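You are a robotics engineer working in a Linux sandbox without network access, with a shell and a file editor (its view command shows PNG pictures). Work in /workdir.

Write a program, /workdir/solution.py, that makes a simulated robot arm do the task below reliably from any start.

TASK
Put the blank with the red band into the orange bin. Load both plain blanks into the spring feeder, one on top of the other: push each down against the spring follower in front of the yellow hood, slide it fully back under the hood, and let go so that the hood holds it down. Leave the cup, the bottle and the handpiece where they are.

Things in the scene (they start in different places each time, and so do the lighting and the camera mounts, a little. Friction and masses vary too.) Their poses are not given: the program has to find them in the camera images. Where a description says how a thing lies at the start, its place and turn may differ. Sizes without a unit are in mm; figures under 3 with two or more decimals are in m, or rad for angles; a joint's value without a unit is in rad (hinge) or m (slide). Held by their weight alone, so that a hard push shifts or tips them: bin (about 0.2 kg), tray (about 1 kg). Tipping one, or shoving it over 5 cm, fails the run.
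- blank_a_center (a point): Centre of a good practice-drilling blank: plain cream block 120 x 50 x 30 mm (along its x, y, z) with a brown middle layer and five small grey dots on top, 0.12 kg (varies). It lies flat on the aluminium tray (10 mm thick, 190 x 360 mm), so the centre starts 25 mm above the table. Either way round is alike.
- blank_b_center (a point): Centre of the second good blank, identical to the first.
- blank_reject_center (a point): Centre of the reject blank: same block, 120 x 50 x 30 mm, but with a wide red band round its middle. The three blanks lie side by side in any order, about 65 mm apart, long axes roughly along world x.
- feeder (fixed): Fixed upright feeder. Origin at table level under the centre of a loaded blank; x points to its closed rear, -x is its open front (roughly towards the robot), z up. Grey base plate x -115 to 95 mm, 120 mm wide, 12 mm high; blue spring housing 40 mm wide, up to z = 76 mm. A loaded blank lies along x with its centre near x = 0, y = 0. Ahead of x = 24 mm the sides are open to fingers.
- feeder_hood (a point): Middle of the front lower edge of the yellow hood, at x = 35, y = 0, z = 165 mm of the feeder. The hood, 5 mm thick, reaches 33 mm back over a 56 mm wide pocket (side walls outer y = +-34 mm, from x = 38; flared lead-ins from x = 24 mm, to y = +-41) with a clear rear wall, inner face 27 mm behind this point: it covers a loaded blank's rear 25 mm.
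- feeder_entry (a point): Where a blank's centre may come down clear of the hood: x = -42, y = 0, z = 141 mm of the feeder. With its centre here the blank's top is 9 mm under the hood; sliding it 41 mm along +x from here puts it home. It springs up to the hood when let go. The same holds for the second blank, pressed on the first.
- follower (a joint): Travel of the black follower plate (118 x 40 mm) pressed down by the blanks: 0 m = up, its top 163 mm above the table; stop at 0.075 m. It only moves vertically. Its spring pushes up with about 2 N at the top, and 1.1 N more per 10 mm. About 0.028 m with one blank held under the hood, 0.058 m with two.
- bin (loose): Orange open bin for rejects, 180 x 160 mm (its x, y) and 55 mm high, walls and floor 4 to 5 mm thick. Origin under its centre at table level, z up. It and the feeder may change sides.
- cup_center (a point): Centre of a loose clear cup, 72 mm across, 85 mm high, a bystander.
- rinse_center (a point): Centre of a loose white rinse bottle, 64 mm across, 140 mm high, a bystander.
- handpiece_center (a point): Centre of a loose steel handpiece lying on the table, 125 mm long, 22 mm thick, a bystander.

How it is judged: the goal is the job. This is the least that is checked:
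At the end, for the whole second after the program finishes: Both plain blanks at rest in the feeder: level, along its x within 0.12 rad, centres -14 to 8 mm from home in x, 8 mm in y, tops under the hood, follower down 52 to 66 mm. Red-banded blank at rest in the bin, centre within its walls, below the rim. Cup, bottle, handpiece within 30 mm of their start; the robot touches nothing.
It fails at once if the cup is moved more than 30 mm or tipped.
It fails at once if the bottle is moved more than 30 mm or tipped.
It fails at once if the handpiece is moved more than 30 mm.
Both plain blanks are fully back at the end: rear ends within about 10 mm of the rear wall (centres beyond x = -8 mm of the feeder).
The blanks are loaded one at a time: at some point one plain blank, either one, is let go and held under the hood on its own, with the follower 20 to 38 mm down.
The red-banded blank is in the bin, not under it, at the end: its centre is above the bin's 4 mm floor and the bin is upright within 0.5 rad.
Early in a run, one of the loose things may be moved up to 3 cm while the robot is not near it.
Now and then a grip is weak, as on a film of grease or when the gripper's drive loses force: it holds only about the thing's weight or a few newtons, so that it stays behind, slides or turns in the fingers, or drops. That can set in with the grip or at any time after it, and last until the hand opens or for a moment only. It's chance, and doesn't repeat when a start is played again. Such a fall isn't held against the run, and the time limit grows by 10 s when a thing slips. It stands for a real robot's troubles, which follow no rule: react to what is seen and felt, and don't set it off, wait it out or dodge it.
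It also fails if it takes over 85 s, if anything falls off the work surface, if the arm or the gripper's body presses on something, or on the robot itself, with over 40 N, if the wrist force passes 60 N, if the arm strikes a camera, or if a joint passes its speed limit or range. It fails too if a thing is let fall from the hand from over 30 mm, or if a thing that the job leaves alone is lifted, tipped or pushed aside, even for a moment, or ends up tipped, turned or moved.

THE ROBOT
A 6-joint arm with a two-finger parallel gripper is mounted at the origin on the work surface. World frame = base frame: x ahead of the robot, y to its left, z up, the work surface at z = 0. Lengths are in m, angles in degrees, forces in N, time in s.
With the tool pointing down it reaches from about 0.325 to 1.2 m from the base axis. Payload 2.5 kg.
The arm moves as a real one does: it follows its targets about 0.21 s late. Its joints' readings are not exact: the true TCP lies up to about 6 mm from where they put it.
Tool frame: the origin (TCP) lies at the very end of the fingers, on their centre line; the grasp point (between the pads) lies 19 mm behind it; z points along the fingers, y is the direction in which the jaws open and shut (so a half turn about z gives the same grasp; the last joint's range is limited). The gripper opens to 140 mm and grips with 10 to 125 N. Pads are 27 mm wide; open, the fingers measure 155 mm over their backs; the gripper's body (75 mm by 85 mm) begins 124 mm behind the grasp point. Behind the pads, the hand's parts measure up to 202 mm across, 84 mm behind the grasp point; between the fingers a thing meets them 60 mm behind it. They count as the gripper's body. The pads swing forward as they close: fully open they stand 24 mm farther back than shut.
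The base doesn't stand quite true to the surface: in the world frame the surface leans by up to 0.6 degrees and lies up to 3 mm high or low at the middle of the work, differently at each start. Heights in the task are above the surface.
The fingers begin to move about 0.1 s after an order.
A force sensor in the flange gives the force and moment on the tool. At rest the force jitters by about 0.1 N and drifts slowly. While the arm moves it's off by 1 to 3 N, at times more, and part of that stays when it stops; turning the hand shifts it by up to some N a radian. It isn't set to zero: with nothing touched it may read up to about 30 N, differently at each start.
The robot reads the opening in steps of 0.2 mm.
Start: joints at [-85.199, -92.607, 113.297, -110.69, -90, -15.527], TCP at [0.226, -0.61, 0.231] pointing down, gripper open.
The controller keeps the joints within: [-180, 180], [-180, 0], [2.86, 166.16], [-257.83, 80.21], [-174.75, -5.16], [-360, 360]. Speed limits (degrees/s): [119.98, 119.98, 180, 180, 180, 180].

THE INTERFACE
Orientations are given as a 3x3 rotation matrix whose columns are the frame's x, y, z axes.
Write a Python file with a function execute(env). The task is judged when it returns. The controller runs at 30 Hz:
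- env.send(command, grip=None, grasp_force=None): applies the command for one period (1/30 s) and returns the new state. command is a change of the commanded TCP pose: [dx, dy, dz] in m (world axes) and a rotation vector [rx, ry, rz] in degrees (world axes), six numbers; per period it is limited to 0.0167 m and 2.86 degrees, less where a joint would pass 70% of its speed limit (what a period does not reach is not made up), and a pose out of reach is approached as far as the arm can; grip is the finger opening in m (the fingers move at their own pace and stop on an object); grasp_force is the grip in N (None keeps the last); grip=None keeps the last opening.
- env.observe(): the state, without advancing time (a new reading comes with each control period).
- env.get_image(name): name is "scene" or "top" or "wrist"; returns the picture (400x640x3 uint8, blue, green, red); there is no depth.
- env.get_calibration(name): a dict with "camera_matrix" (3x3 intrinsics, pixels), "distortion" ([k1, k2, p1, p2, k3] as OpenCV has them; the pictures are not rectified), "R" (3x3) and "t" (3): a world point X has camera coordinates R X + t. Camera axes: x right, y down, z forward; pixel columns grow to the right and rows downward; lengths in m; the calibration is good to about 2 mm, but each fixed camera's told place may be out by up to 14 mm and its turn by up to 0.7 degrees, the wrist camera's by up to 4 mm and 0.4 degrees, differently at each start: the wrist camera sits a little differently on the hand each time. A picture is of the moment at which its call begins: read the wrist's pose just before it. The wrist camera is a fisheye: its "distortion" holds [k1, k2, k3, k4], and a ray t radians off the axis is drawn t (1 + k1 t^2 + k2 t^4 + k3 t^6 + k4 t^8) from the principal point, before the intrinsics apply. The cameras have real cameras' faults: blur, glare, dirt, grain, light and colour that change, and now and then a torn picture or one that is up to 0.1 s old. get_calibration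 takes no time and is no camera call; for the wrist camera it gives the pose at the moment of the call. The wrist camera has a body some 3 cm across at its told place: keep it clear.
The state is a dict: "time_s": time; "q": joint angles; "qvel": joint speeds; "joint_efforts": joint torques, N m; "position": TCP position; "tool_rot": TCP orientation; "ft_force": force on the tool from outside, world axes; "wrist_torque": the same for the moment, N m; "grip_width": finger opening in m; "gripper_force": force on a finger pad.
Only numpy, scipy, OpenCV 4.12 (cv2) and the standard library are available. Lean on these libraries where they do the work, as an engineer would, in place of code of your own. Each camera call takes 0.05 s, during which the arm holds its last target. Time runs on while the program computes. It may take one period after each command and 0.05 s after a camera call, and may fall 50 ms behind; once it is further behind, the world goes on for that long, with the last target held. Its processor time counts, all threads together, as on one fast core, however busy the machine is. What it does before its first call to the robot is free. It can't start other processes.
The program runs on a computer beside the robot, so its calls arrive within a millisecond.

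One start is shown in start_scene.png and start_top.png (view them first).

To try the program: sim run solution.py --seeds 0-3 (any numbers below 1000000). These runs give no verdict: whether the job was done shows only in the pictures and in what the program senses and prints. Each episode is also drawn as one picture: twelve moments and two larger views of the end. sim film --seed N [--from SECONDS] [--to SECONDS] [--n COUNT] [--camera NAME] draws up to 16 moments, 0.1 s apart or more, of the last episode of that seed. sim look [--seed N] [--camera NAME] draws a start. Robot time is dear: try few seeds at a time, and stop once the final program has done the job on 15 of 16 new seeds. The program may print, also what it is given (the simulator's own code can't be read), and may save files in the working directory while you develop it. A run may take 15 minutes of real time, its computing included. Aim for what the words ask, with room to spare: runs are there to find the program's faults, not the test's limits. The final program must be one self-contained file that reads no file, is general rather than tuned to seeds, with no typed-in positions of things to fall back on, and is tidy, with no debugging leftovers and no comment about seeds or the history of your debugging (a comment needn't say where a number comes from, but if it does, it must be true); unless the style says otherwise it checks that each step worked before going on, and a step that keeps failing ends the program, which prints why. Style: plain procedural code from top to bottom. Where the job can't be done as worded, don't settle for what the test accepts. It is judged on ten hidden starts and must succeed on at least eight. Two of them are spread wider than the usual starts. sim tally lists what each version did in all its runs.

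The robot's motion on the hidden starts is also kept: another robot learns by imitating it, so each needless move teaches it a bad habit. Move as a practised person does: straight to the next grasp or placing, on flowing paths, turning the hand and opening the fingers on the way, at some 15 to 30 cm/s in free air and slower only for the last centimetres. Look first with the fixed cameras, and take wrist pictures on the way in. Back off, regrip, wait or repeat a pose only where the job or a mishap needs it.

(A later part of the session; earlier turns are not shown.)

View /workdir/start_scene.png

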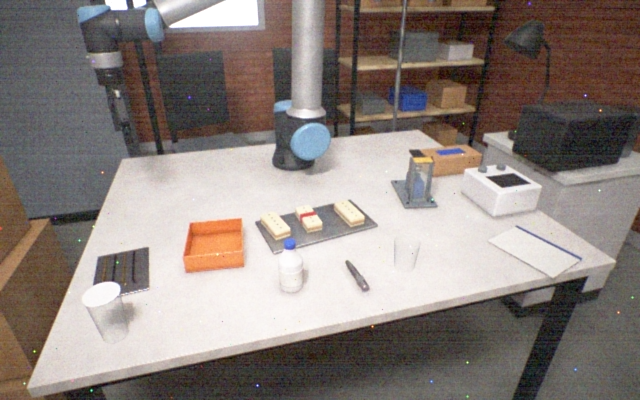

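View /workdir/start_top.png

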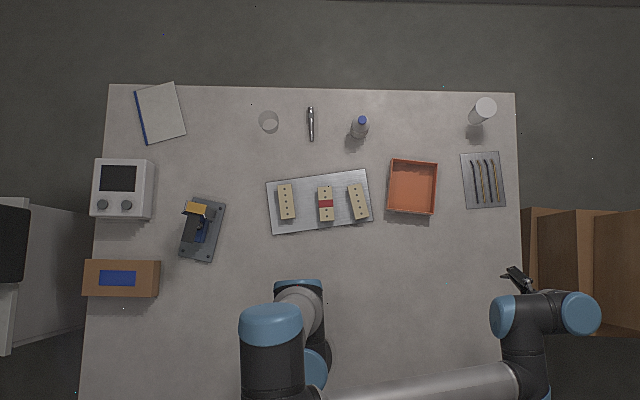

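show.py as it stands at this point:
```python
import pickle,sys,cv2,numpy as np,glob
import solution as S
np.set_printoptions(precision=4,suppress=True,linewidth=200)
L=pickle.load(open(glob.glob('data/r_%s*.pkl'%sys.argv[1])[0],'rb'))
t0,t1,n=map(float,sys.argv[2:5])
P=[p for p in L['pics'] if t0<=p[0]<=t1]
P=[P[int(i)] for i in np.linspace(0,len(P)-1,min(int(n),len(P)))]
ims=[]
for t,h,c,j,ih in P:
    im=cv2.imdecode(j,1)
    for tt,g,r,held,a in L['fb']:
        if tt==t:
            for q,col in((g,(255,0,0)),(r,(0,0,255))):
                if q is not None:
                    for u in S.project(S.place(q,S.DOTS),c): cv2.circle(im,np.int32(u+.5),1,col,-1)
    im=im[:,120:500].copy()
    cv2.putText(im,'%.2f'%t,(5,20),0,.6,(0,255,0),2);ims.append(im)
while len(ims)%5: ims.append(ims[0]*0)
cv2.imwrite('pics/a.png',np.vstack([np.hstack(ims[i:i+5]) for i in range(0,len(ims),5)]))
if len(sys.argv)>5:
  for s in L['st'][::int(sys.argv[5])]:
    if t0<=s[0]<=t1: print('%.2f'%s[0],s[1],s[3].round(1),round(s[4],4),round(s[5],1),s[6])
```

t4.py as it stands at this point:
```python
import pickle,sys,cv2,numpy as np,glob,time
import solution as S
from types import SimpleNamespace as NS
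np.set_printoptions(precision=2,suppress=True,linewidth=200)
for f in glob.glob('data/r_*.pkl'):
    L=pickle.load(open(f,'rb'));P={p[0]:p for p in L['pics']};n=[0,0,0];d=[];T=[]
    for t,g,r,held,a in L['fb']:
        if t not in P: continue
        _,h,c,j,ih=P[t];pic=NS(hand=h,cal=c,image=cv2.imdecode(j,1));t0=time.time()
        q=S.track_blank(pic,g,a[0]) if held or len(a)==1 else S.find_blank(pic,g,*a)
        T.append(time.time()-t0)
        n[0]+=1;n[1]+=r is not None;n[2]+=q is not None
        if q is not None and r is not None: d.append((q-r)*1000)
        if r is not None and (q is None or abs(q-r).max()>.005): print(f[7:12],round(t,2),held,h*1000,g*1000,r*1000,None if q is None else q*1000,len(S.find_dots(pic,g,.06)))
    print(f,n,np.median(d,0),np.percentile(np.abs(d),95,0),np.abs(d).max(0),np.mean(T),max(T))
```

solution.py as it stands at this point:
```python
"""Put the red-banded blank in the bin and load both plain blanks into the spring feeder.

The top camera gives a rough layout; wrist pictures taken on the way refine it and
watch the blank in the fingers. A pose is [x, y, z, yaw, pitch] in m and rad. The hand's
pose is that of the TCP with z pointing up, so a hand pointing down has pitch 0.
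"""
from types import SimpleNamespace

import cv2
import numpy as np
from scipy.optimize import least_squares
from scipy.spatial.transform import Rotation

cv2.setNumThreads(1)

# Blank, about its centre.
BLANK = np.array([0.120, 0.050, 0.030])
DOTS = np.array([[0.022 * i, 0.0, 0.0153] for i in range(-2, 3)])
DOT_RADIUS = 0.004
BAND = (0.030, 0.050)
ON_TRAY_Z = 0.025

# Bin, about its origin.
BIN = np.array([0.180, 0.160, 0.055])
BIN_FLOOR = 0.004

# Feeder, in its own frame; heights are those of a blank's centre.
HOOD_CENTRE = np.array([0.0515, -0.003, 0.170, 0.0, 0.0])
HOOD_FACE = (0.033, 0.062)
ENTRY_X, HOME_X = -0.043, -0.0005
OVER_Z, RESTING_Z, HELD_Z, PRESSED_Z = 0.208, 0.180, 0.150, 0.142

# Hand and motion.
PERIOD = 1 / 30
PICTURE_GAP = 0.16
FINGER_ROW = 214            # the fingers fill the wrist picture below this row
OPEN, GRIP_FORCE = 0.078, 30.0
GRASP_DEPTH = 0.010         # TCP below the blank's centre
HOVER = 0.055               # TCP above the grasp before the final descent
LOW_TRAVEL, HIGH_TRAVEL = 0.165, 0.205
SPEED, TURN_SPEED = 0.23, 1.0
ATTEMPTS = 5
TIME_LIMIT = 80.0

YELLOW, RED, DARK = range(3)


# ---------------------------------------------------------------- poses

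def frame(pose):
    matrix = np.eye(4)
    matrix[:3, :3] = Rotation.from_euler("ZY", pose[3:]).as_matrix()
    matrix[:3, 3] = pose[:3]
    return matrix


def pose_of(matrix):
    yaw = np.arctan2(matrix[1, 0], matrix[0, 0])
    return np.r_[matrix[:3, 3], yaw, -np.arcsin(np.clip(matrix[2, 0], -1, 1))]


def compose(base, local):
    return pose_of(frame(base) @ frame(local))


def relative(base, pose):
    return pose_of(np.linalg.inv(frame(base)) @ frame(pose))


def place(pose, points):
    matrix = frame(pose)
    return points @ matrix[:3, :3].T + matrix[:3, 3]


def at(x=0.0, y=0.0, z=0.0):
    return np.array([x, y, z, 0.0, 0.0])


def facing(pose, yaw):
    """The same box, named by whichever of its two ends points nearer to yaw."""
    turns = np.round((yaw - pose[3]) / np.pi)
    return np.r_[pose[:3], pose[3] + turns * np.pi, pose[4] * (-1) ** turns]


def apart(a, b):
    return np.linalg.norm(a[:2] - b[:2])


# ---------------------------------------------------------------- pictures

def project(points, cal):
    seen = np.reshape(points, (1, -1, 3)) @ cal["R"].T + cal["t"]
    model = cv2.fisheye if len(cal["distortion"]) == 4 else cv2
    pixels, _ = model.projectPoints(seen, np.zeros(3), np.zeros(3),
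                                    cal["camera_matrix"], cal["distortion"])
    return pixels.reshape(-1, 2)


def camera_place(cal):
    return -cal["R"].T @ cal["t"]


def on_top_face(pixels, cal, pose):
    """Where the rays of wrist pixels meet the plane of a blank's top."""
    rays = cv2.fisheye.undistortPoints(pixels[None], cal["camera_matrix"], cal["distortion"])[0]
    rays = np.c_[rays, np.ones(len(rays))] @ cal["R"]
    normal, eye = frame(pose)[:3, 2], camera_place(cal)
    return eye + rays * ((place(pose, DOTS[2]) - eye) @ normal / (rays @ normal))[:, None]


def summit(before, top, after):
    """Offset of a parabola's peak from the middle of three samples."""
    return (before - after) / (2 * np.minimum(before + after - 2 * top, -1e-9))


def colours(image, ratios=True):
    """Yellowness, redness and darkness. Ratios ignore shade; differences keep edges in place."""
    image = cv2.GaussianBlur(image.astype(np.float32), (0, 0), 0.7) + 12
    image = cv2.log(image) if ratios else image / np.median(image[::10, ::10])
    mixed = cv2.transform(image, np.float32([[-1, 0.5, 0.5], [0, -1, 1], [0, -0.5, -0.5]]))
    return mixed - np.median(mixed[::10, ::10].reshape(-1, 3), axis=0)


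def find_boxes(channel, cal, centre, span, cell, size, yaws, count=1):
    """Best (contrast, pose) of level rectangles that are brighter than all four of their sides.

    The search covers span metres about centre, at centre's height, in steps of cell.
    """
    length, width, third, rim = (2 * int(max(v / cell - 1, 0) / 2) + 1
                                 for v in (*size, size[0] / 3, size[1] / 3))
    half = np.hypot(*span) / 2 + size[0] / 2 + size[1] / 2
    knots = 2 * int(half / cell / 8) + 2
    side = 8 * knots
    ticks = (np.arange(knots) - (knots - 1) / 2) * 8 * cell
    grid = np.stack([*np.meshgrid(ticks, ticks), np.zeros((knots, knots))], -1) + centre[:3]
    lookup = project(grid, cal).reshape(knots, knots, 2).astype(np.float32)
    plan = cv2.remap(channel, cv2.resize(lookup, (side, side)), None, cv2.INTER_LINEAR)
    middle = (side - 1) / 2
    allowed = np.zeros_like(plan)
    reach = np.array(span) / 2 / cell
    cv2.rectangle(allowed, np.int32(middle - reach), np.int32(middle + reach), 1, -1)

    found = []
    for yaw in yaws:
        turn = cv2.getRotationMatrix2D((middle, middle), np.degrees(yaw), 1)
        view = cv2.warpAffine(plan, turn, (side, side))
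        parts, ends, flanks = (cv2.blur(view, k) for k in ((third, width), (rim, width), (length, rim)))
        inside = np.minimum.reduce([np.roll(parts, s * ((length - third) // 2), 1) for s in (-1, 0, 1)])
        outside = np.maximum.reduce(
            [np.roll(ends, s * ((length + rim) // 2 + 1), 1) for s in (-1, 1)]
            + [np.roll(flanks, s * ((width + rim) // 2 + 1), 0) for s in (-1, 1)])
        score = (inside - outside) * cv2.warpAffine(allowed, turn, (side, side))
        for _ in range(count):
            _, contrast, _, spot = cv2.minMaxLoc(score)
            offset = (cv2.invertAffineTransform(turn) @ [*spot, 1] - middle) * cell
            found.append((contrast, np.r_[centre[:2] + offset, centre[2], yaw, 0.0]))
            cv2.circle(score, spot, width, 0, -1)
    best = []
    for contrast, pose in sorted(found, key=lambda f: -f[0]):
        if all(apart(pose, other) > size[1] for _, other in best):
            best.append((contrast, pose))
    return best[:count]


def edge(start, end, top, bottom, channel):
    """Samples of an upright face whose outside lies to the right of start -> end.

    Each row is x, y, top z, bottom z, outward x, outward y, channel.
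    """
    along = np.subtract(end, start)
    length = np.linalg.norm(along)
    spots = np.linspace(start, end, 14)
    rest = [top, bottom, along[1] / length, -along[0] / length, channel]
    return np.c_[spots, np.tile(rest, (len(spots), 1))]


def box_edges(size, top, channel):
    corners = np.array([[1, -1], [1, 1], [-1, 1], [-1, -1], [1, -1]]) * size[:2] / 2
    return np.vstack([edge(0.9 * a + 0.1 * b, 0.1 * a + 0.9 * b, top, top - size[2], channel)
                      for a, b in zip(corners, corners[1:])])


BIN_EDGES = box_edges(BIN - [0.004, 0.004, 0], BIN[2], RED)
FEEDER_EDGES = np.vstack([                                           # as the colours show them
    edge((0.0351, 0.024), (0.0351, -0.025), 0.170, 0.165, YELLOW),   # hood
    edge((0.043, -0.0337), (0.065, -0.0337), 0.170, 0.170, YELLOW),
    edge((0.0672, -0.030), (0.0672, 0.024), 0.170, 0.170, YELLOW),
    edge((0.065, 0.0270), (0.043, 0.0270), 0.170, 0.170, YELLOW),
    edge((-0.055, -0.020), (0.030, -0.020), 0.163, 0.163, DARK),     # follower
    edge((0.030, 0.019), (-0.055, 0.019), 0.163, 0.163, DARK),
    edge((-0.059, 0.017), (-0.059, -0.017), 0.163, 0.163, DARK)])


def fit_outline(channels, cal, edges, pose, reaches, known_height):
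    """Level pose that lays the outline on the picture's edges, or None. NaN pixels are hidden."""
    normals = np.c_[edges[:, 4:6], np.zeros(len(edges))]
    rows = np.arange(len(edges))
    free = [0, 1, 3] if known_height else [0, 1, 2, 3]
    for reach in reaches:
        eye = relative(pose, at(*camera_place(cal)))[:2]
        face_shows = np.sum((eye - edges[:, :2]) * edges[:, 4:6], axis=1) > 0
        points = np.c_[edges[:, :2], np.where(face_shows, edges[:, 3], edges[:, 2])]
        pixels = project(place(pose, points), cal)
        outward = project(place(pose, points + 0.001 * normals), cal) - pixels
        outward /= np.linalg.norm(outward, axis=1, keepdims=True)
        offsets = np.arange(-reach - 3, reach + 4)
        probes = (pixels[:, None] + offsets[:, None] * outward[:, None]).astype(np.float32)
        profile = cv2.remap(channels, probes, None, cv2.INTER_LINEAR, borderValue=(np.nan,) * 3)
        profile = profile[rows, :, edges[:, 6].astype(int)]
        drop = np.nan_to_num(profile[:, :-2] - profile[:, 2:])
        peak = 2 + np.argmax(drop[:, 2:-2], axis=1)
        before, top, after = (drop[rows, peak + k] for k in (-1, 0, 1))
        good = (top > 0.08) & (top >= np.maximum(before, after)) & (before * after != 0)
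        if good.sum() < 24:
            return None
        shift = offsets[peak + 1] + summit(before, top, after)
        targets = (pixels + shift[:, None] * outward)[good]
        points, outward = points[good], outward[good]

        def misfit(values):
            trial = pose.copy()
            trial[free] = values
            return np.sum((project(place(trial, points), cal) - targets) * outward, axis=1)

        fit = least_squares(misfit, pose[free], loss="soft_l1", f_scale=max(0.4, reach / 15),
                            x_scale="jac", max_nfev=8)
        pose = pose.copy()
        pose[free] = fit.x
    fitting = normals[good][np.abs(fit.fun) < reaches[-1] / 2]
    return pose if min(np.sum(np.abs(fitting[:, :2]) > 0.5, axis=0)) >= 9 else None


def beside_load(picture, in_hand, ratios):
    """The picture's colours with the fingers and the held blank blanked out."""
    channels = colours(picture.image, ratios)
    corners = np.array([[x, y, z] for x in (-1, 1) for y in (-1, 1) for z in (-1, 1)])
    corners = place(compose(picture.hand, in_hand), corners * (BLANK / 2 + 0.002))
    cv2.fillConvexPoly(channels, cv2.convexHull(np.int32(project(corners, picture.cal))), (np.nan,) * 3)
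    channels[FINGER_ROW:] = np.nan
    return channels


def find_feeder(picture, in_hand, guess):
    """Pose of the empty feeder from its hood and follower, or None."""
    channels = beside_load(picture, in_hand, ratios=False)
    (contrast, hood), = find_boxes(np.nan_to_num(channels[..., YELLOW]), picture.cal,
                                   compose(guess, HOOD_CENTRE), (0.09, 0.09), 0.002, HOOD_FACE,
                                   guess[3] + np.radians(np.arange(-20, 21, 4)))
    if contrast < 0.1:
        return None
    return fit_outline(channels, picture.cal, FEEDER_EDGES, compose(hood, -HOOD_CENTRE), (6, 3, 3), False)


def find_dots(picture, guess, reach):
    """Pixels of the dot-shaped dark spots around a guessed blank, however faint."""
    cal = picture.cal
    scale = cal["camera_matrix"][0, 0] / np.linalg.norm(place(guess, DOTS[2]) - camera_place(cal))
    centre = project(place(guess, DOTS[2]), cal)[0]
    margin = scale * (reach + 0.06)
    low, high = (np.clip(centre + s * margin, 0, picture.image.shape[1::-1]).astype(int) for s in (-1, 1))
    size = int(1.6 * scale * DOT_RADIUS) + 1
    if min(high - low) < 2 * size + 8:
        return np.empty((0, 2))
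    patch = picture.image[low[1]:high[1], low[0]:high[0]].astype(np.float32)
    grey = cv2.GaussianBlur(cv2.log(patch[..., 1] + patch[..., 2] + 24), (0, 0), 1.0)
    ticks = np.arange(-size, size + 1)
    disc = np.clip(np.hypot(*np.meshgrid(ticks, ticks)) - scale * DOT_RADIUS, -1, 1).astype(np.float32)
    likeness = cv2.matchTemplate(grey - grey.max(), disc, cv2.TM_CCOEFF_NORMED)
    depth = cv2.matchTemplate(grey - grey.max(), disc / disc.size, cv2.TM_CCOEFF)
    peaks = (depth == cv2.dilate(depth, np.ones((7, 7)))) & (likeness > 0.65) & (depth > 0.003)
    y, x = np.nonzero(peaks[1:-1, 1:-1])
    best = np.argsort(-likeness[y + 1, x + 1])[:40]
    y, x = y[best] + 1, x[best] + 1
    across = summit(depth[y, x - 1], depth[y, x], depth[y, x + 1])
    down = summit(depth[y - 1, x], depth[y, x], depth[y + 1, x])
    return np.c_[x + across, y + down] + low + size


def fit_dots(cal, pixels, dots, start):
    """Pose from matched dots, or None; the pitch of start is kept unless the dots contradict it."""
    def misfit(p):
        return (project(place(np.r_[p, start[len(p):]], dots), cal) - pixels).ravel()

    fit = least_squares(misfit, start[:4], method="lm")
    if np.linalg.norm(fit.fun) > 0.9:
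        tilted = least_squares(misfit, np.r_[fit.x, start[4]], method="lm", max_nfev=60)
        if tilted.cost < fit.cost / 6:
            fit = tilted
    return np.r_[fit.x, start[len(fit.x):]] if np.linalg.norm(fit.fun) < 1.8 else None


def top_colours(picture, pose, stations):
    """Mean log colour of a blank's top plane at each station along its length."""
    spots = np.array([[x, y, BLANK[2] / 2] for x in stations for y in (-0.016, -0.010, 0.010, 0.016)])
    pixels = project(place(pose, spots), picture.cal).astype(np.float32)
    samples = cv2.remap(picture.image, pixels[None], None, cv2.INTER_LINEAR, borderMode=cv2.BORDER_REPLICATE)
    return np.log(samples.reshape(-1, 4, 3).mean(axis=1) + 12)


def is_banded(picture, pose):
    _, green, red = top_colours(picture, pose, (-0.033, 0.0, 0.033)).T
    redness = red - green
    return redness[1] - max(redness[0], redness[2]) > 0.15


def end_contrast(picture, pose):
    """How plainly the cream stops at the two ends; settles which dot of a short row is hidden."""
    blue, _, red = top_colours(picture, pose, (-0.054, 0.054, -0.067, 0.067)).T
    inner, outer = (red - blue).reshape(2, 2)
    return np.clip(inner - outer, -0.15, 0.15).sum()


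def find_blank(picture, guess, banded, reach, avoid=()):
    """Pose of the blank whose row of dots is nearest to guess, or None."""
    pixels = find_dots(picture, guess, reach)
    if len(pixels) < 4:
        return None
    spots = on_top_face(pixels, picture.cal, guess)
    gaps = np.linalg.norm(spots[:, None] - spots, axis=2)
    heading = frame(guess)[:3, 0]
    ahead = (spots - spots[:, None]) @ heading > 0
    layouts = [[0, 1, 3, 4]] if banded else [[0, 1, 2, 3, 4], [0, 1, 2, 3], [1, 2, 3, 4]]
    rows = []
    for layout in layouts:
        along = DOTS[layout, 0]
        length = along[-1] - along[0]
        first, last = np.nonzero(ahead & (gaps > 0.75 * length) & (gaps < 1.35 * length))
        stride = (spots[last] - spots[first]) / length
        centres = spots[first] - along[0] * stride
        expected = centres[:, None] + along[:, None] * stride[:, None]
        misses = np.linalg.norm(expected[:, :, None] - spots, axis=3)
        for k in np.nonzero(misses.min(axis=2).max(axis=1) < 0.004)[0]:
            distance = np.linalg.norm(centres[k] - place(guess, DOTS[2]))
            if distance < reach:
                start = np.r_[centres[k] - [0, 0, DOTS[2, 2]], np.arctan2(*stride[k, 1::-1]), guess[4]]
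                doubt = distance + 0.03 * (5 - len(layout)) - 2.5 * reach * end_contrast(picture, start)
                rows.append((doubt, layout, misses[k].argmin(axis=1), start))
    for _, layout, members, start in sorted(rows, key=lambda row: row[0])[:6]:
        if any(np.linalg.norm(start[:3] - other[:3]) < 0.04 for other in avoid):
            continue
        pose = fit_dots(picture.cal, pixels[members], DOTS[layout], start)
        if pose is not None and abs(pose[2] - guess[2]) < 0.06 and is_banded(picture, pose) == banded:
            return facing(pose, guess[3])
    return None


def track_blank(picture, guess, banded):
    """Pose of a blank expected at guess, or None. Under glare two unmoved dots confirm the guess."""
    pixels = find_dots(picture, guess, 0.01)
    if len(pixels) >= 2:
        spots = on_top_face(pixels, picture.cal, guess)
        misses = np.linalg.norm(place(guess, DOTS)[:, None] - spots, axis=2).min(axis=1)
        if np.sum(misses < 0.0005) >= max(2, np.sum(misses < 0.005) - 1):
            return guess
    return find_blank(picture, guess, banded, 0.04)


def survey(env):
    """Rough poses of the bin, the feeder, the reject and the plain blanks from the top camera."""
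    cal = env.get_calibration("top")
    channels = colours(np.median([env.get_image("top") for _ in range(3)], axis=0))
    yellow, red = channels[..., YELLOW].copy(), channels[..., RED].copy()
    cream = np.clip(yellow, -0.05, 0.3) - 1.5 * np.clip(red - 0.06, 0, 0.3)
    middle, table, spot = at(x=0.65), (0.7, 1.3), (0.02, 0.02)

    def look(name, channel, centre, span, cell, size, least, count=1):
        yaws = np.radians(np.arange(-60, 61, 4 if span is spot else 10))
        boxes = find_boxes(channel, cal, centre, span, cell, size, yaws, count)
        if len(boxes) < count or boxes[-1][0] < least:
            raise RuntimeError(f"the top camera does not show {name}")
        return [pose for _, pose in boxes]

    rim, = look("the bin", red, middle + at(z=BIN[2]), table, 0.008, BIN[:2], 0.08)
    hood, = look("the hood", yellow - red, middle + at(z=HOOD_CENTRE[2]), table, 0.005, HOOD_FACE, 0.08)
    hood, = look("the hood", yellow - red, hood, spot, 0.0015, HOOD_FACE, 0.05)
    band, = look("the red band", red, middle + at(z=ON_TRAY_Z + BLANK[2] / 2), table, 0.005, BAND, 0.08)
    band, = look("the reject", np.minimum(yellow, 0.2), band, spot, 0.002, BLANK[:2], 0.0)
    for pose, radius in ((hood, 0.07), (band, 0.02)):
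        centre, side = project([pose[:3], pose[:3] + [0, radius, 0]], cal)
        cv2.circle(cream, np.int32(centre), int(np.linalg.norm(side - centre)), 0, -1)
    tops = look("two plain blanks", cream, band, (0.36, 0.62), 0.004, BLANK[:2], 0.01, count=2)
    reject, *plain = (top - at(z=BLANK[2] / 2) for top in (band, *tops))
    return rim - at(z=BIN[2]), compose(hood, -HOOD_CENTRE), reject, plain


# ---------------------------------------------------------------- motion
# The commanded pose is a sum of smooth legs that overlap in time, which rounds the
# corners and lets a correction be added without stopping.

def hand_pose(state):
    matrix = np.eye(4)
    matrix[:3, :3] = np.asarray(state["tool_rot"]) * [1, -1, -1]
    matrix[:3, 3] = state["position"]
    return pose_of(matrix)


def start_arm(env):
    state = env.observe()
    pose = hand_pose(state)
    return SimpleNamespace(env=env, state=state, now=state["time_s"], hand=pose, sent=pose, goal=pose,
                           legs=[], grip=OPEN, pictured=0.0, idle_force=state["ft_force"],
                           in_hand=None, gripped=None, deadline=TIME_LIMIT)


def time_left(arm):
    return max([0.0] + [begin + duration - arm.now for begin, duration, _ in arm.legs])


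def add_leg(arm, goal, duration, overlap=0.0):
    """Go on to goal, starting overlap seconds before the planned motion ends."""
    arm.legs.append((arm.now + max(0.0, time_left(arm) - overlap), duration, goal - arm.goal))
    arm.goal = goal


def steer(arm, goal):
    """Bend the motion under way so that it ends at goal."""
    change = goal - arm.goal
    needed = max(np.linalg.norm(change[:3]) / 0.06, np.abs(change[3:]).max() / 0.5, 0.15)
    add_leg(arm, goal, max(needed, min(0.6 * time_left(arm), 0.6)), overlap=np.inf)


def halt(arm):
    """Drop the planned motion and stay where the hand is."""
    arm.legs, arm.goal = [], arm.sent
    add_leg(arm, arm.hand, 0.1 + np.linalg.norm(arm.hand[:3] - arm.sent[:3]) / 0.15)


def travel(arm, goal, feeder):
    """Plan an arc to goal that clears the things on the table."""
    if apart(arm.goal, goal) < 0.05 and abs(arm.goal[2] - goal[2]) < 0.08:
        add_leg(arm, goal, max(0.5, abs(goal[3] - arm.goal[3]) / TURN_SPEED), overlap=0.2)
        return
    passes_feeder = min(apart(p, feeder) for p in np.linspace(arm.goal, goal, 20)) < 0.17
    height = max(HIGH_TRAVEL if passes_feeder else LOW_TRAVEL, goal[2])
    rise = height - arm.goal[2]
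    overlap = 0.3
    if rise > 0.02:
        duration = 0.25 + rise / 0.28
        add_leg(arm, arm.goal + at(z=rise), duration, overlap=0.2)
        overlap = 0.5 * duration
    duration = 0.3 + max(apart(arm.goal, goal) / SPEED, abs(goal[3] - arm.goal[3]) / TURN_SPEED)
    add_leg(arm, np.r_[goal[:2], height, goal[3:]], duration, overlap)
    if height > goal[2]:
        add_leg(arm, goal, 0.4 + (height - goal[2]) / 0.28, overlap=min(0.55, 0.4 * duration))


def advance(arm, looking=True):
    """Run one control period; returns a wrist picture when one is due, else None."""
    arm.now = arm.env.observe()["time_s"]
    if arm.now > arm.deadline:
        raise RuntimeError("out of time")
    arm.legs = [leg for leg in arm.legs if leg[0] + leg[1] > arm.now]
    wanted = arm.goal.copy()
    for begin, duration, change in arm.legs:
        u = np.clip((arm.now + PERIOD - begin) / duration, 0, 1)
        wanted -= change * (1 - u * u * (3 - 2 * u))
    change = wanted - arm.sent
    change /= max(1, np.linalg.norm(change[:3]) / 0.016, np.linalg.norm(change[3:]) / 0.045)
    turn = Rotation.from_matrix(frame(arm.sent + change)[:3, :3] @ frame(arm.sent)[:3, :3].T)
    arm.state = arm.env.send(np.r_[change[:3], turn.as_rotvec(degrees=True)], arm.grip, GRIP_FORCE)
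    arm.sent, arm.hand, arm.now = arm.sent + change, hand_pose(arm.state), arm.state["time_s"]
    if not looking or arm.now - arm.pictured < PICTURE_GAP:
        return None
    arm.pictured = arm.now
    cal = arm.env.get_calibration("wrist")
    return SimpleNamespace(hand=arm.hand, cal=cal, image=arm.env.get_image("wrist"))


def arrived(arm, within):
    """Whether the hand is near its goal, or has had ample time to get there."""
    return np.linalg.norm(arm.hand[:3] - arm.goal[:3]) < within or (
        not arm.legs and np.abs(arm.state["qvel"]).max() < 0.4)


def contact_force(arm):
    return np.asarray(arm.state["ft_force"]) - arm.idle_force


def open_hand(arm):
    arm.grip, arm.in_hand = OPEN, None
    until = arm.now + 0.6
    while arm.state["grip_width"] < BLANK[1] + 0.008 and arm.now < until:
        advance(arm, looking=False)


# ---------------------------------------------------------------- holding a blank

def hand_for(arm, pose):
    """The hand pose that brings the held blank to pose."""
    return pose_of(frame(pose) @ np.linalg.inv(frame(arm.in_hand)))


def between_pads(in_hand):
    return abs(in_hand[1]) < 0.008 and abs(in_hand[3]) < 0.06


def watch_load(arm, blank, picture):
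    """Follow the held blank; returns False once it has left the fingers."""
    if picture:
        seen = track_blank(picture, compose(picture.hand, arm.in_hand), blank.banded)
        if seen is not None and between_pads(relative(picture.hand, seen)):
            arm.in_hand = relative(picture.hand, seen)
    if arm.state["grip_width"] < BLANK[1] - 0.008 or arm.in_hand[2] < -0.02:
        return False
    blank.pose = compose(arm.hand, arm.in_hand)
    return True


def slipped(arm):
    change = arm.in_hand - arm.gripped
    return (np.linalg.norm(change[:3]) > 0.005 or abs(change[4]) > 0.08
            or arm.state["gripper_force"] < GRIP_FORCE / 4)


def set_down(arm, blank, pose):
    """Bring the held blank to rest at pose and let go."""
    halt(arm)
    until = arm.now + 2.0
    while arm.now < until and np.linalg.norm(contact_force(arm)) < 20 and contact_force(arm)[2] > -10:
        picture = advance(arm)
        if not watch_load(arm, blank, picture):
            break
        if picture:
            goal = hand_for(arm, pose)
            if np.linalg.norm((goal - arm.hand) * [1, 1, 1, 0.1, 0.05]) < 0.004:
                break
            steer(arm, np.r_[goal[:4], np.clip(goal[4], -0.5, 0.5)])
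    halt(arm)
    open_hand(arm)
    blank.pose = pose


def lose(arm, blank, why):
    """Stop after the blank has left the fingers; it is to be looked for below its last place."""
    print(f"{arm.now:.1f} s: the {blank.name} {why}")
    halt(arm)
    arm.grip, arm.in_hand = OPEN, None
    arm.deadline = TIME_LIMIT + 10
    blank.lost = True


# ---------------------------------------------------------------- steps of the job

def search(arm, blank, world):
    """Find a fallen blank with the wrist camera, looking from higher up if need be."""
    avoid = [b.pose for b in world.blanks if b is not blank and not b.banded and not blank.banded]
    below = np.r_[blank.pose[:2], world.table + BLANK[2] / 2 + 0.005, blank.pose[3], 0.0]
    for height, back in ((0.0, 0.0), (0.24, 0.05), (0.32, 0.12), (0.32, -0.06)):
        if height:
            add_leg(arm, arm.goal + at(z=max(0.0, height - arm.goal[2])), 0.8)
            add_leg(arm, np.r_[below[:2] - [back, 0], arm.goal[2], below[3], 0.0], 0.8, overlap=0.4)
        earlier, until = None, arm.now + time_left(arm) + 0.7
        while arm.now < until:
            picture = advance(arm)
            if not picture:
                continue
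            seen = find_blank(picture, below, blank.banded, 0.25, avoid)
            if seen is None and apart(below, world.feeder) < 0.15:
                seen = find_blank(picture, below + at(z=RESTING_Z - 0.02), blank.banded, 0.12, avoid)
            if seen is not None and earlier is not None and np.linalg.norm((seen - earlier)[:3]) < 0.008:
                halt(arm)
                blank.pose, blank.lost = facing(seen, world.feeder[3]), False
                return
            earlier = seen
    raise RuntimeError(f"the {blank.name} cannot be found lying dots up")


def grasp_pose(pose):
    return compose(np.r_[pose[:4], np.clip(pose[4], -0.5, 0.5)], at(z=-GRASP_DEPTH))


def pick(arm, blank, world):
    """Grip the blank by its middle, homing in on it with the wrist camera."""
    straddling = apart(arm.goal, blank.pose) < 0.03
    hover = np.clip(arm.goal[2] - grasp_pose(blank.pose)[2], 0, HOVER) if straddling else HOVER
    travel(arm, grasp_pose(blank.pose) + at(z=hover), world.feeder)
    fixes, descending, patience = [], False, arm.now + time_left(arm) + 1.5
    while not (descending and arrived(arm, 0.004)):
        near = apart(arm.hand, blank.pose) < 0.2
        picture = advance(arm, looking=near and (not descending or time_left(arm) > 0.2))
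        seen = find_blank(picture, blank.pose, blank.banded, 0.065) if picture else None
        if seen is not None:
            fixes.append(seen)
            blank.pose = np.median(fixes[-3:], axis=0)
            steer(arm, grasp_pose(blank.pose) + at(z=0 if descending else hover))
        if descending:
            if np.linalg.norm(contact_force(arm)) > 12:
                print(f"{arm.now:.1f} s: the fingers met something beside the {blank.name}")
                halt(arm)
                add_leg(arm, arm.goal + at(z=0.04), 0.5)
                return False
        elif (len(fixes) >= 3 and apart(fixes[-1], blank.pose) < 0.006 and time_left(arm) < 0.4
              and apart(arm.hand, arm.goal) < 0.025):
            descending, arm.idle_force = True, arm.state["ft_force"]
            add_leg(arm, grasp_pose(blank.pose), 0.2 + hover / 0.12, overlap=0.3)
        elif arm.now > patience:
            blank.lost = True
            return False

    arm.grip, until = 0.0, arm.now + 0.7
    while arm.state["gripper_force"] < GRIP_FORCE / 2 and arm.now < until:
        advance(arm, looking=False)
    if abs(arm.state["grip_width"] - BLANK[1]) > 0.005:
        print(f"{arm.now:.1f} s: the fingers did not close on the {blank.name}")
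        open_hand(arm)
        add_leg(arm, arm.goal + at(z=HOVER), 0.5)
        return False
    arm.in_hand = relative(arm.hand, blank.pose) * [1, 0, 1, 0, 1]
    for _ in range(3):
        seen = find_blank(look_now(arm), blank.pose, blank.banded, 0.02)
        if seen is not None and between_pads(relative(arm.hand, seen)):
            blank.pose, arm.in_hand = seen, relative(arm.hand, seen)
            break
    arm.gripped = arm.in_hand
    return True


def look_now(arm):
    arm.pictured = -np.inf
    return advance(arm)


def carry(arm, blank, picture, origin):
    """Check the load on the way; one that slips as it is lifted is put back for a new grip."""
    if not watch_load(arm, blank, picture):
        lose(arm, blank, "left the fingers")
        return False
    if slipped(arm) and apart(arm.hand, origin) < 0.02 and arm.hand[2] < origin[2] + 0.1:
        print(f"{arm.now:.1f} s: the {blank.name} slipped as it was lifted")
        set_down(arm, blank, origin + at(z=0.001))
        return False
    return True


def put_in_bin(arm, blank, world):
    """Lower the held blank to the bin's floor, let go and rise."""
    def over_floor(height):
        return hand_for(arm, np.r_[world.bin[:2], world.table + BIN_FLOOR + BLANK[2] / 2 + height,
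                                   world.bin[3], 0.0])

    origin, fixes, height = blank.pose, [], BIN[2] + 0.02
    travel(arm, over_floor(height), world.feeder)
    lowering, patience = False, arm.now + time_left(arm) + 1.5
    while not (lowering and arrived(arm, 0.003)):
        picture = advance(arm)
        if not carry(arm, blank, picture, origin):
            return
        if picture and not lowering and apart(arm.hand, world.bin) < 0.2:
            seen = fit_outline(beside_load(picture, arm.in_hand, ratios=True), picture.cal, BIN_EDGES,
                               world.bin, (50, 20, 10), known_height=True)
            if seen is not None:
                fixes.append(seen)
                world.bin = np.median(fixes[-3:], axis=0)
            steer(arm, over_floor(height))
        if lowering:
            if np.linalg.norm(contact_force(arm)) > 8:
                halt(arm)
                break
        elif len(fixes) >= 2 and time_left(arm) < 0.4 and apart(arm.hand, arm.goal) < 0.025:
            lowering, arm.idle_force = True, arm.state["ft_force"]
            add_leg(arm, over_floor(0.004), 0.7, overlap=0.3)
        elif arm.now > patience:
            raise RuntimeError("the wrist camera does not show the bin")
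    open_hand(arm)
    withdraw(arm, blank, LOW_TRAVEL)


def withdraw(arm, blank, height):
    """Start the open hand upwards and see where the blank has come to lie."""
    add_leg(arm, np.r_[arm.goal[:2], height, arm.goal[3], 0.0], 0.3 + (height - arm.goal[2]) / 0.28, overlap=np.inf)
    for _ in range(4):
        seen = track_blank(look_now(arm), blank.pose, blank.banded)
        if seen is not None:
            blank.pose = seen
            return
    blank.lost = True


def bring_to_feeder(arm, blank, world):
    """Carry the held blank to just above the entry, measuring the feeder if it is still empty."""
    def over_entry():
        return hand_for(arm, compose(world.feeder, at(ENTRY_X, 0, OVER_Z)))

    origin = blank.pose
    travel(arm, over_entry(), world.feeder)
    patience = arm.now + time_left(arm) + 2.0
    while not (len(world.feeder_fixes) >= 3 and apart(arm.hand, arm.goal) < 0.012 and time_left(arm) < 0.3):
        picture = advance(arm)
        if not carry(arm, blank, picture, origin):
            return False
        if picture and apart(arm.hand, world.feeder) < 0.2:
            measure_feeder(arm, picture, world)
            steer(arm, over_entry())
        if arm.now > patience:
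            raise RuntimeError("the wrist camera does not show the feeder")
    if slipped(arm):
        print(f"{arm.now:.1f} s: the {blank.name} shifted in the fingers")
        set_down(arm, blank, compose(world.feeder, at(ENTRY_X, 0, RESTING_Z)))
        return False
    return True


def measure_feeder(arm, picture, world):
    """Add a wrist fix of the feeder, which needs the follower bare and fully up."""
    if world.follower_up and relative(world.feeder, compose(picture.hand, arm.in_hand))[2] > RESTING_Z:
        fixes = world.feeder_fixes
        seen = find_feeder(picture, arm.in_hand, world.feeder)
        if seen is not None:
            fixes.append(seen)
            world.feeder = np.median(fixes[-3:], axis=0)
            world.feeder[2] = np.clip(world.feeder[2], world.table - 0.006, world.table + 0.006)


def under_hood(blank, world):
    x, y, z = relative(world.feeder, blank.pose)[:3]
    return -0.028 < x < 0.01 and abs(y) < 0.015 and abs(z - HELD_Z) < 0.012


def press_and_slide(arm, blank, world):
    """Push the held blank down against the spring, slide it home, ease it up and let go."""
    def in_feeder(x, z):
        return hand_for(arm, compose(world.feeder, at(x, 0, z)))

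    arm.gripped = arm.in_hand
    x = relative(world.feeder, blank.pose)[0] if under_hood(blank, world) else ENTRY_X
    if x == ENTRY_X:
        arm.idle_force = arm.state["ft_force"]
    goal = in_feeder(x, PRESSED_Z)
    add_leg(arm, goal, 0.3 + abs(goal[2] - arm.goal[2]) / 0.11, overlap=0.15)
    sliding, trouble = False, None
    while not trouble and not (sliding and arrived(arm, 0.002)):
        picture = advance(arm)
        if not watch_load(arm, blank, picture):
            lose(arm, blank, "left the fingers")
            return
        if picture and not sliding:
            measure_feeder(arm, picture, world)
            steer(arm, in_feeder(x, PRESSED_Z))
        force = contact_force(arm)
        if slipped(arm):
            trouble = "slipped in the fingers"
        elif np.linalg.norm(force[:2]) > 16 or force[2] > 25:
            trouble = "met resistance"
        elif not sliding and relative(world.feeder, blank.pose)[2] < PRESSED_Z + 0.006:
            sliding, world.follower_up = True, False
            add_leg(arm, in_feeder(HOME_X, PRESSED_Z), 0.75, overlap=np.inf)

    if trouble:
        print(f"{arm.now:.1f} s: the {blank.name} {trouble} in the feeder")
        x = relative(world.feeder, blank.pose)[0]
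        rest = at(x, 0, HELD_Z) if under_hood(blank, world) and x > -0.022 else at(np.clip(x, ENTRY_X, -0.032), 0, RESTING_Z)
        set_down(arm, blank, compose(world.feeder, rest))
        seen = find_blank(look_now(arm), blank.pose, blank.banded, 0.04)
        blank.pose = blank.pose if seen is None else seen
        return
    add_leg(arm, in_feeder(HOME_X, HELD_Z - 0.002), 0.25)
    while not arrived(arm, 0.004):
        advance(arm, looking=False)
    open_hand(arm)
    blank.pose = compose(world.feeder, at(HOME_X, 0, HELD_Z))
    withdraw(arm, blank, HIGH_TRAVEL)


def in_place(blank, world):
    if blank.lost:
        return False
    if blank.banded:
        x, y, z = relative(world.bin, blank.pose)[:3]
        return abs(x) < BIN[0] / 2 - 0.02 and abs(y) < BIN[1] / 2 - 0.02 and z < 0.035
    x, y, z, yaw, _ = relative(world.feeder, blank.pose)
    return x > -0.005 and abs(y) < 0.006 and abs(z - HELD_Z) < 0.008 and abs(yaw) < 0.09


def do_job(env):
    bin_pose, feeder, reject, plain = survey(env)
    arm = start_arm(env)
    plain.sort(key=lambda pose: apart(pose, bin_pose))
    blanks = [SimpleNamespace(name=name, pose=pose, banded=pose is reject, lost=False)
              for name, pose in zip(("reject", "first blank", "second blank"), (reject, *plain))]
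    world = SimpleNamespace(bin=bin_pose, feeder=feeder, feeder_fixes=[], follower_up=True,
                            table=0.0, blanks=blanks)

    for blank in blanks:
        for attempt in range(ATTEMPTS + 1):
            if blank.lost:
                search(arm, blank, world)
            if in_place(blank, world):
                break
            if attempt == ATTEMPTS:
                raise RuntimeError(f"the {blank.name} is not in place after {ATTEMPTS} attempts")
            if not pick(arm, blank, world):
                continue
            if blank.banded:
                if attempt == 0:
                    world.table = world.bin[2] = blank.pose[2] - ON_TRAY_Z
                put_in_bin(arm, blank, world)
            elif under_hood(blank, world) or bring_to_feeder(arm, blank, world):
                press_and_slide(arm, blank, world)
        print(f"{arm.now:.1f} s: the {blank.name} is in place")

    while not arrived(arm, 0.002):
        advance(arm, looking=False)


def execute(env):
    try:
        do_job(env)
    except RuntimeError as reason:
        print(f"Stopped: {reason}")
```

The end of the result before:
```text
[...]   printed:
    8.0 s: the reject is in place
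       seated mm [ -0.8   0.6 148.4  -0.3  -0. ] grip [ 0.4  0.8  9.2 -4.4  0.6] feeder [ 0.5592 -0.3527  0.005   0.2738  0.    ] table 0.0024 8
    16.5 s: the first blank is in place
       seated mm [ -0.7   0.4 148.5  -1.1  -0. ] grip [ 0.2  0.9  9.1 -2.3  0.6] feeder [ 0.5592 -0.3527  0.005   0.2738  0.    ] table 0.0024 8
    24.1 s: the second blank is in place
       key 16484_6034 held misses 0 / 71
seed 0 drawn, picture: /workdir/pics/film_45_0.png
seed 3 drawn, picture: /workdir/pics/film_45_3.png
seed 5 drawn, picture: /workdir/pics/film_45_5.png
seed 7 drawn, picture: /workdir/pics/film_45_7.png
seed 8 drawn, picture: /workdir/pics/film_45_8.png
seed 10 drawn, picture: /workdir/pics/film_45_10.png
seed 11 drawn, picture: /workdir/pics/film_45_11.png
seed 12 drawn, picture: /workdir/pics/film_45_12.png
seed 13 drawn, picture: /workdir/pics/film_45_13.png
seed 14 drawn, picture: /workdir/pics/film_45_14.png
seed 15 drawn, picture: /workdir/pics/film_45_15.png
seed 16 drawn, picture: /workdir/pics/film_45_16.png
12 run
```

```bash
cd /workdir; cat > t6.py <<'E'
import pickle,sys,cv2,numpy as np,glob,time
import solution as S
from types import SimpleNamespace as NS
np.set_printoptions(precision=1,suppress=True,linewidth=200)
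rng=np.random.default_rng(0)
for f in sorted(glob.glob('data/r_*.pkl')):
    L=pickle.load(open(f,'rb'))
    tb=[t for t,g,r,held,a in L['fb'] if a[0] and held][-1]
    P=[p for p in L['pics'] if p[4] is not None and p[0]<=tb]
    end=P[-1][1].copy();end[2]=end[2]-.015 if end[2]<.06 else 0;end[4]=0
    P=[p for p in P if S.apart(p[1],end)<.22 and p[1][2]>.07][:9]
    o=[]
    for t,h,c,j,ih in P:
        pic=NS(hand=h,cal=c,image=cv2.imdecode(j,1));k=0;e=[]
        for a in range(4):
            g=end+np.r_[.03*np.cos(a*1.57),.03*np.sin(a*1.57),0,.1*(-1)**a,0]
            r=S.find_bin(pic,ih,g)
            if r is not None:e.append(S.apart(r,end)*1000)
        o.append('%d:%2.0f'%(len(e),max(e)) if e else '0:  ')
    print(f[7:],' '.join(o))
E
python3 - <<'E'
exec(open('ed.py').read())
between("            seen = fit_outline(beside","            if seen is not None","            seen = find_bin(picture, arm.in_hand, world.bin)\n")
rep("def find_feeder(",'''def find_bin(picture, in_hand, guess):
    """Pose of the bin from its orange outline, or None."""
    channels = np.clip(beside_load(picture, in_hand, ratios=True), 0, 0.25)
    return fit_outline(channels, picture.cal, BIN_EDGES, guess, (60, 25, 10), known_height=True)


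def find_feeder(''')
save()
E
python3 t6.py; python3 - <<'E'
exec(open('/workdir/ed.py').read())
rep("edge(0.9 * a + 0.1 * b, 0.1 * a + 0.9 * b,","edge(0.96 * a + 0.04 * b, 0.04 * a + 0.96 * b,")
rep("np.linspace(start, end, 14)","np.linspace(start, end, 20)")
save()
E
echo;python3 t6.py; python3 show.py 16922 5 23 15; python3 - <<'E'
import pickle,glob
L=pickle.load(open(glob.glob('/workdir/data/r_16922*')[0],'rb'))
print([round(t,1) for t,g,r,h,a in L['fb'] if r is None])
E
python3 show.py 16530 10.6 12.6 10 2
```

```text
16471_6077.pkl 0:   0:   0:   0:   0:   0:   0:   2: 2 2: 2
16471_6123.pkl 3: 4 0:   1: 4 2: 3 4: 3 4: 3 3: 4 2: 4
16484_6034.pkl 1: 2 0:   0:   0:   3: 2 3: 2 3: 1 3: 2
16501_5939.pkl 4: 7 4: 6 3: 6 3: 4 4: 4 2: 3 2: 3
16530_5871.pkl 4: 5 0:   3: 2 2: 0 4: 4 3: 1 2: 1
16544_5992.pkl 3: 3 2: 3 2: 3 3: 7 1: 6 0:   0:  
16559_6126.pkl 2: 8 2: 7 1: 7 0:   3: 6 3: 6 2: 6
16649_6228.pkl 4: 3 3: 2 2: 2 1: 3 4: 3 3: 3 2: 3
16717_6069.pkl 0:   0:   1: 2 3: 2 4: 2 4: 2 4: 2 3: 5 3: 3
16740_6001.pkl 2:11 0:   0:   0:   2: 3 1: 1
16745_5975.pkl 2: 2 2:23 0:   1: 5 4: 2 3: 3 3: 2
16788_5915.pkl 0:   0:   0:   0:   0:   0:   0:   0:   0:  
16788_6109.pkl 4: 1 4: 3 4: 3 4: 2 4: 2 3: 2
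16877_6064.pkl 4: 2 4: 1 2: 0 2: 1 4: 2 2: 3 3: 2 2: 2
16881_5993.pkl 4: 1 0:   0:   0:   3: 1 3: 1 2: 1
16922_5747.pkl 4: 7 4: 5 3: 3 3: 2 2: 1 3: 1 2: 1
16950_5630.pkl 4: 5 4: 5 0:   4: 4 4: 3 4: 3 3: 3

16471_6077.pkl 0:   0:   0:   0:   0:   4: 2 4: 2 4: 2 4: 2
16471_6123.pkl 4: 4 4: 4 4: 4 4: 3 4: 3 4: 4 4: 4 4: 4
16484_6034.pkl 4: 2 2: 2 0:   0:   4: 2 4: 2 4: 1 4: 2
16501_5939.pkl 4: 7 4: 6 4: 6 4: 4 4: 4 4: 3 4: 3
16530_5871.pkl 4: 5 4: 3 4: 2 4: 0 4: 4 4: 1 4: 1
16544_5992.pkl 4: 3 4: 4 4: 3 4: 7 4: 6 4: 6 3: 6
16559_6126.pkl 4: 8 4: 7 4: 7 4:10 4: 6 4: 6 3: 5
16649_6228.pkl 4: 3 4: 2 4: 2 4: 3 4: 3 4: 3 4: 3
16717_6069.pkl 4: 3 4: 3 4: 2 4: 2 4: 2 4: 2 4: 2 4: 5 4: 3
16740_6001.pkl 4:11 3:10 1: 8 1: 5 4: 3 4: 3
16745_5975.pkl 4: 2 4:24 4: 5 4: 4 4: 2 4: 3 4: 2
16788_5915.pkl 0:   0:   0:   0:   0:   2:30 2:30 2:30 2:30
16788_6109.pkl 4: 2 4: 2 4: 3 4: 2 4: 2 4: 2
16877_6064.pkl 4: 2 4: 1 4: 0 4: 1 4: 2 4: 3 4: 2 4: 2
16881_5993.pkl 4: 1 4: 2 4:21 4: 2 4: 1 4: 1 4: 1
16922_5747.pkl 4: 7 4: 5 4: 3 4: 2 4: 1 4: 1 4: 1
16950_5630.pkl 4: 5 4: 5 4: 3 4: 3 4: 3 4: 3 4: 4
[4.3, 4.4, 4.5, 10.0, 11.4, 11.5, 11.6, 18.9, 19.0, 19.1, 19.2, 19.4, 19.6, 19.8, 20.0, 20.2]
10.62 [ 0.5438 -0.0798  0.0215  0.0436  0.0004] [ 5.7 15.2 -4.7] 0.0781 0.0 None
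10.68 [ 0.5438 -0.0798  0.0192  0.0432  0.0004] [ 6.  14.9 -3.5] 0.0781 0.0 None
10.75 [ 0.5438 -0.0799  0.0179  0.0429  0.0003] [ 5.7 14.1 -3.5] 0.0781 0.0 None
10.82 [ 0.5438 -0.0799  0.0172  0.0428  0.0002] [ 5.8 14.  -3.5] 0.064 0.0 None
10.88 [ 0.5439 -0.0799  0.017   0.0427 -0.    ] [-0.1 16.9 15. ] 0.0489 27.5 None
11.00 [ 0.5443 -0.0801  0.0171  0.0427 -0.0008] [ 3.3 15.1  6.9] 0.0486 31.6 [ 0.0001  0.0009  0.0093 -0.0013  0.0006]
11.07 [ 0.5441 -0.08    0.0174  0.0427 -0.0003] [ 5.8 14.8 -5.8] 0.0486 30.6 [ 0.0001  0.0009  0.0093 -0.0013  0.0006]
11.18 [ 0.5436 -0.0798  0.0236  0.0427  0.0007] [ 6.  14.1 -5.2] 0.0498 4.8 [ 0.0001  0.0009  0.0093 -0.0013  0.0006]
11.25 [ 0.5437 -0.0798  0.0301  0.0426  0.0008] [ 5.2 15.  -5.6] 0.0498 3.7 [ 0.0001  0.0009  0.0093 -0.0013  0.0006]
11.37 [ 0.5443 -0.0801  0.0409  0.0428 -0.0006] [ 5.6 15.1 -3.4] 0.0325 0.0 None
11.43 [ 0.5444 -0.0801  0.0422  0.0428 -0.0008] [ 6.5 14.7 -2.2] 0.0055 0.0 None
11.50 [ 0.5442 -0.08    0.0405  0.0428 -0.0005] [ 6.2 14.6 -3.1] 0.0196 0.0 None
11.57 [ 0.544  -0.0799  0.0381  0.0427  0.0001] [ 3.6 11.8 11.3] 0.0362 9.0 None
11.63 [ 0.5445 -0.0804  0.037   0.0426 -0.0008] [ 4.8 12.3  9.9] 0.0528 6.7 None
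11.70 [ 0.5443 -0.0802  0.0358  0.0426 -0.0003] [ 5.5 16.  -4. ] 0.0694 0.0 None
11.82 [ 0.5438 -0.0798  0.0346  0.0426  0.0007] [ 5.7 14.8 -3.3] 0.0779 0.0 None
11.88 [ 0.5437 -0.0786  0.0347  0.0421  0.0007] [ 5.8 14.8 -3.8] 0.0779 0.0 None
12.00 [ 0.5437 -0.0735  0.036   0.0404  0.0005] [ 6.8 13.9 -4.1] 0.0779 0.0 None
12.07 [ 0.5437 -0.07    0.0366  0.0397  0.0003] [ 6.  15.  -3.8] 0.0779 0.0 None
12.18 [ 0.5435 -0.0657  0.0365  0.0398  0.0001] [ 6.  14.6 -3.5] 0.0779 0.0 None
12.25 [ 0.5437 -0.0647  0.0351  0.0405 -0.0003] [ 5.6 14.8 -3.2] 0.0779 0.0 None
12.32 [ 0.5437 -0.0643  0.032   0.0415 -0.0003] [ 5.9 14.9 -3.1] 0.0779 0.0 None
12.38 [ 0.5436 -0.0641  0.028   0.0422 -0.0002] [ 5.5 14.7 -4.6] 0.0779 0.0 None
12.45 [ 0.5435 -0.064   0.024   0.0425 -0.    ] [ 6.3 15.2 -4.3] 0.0779 0.0 None
12.52 [ 0.5434 -0.0639  0.0209  0.0428  0.0002] [ 6.1 15.  -4.1] 0.0779 0.0 None
12.58 [ 0.5434 -0.0639  0.0189  0.0429  0.0003] [ 5.3 16.  -4. ] 0.0779 0.0 None
```

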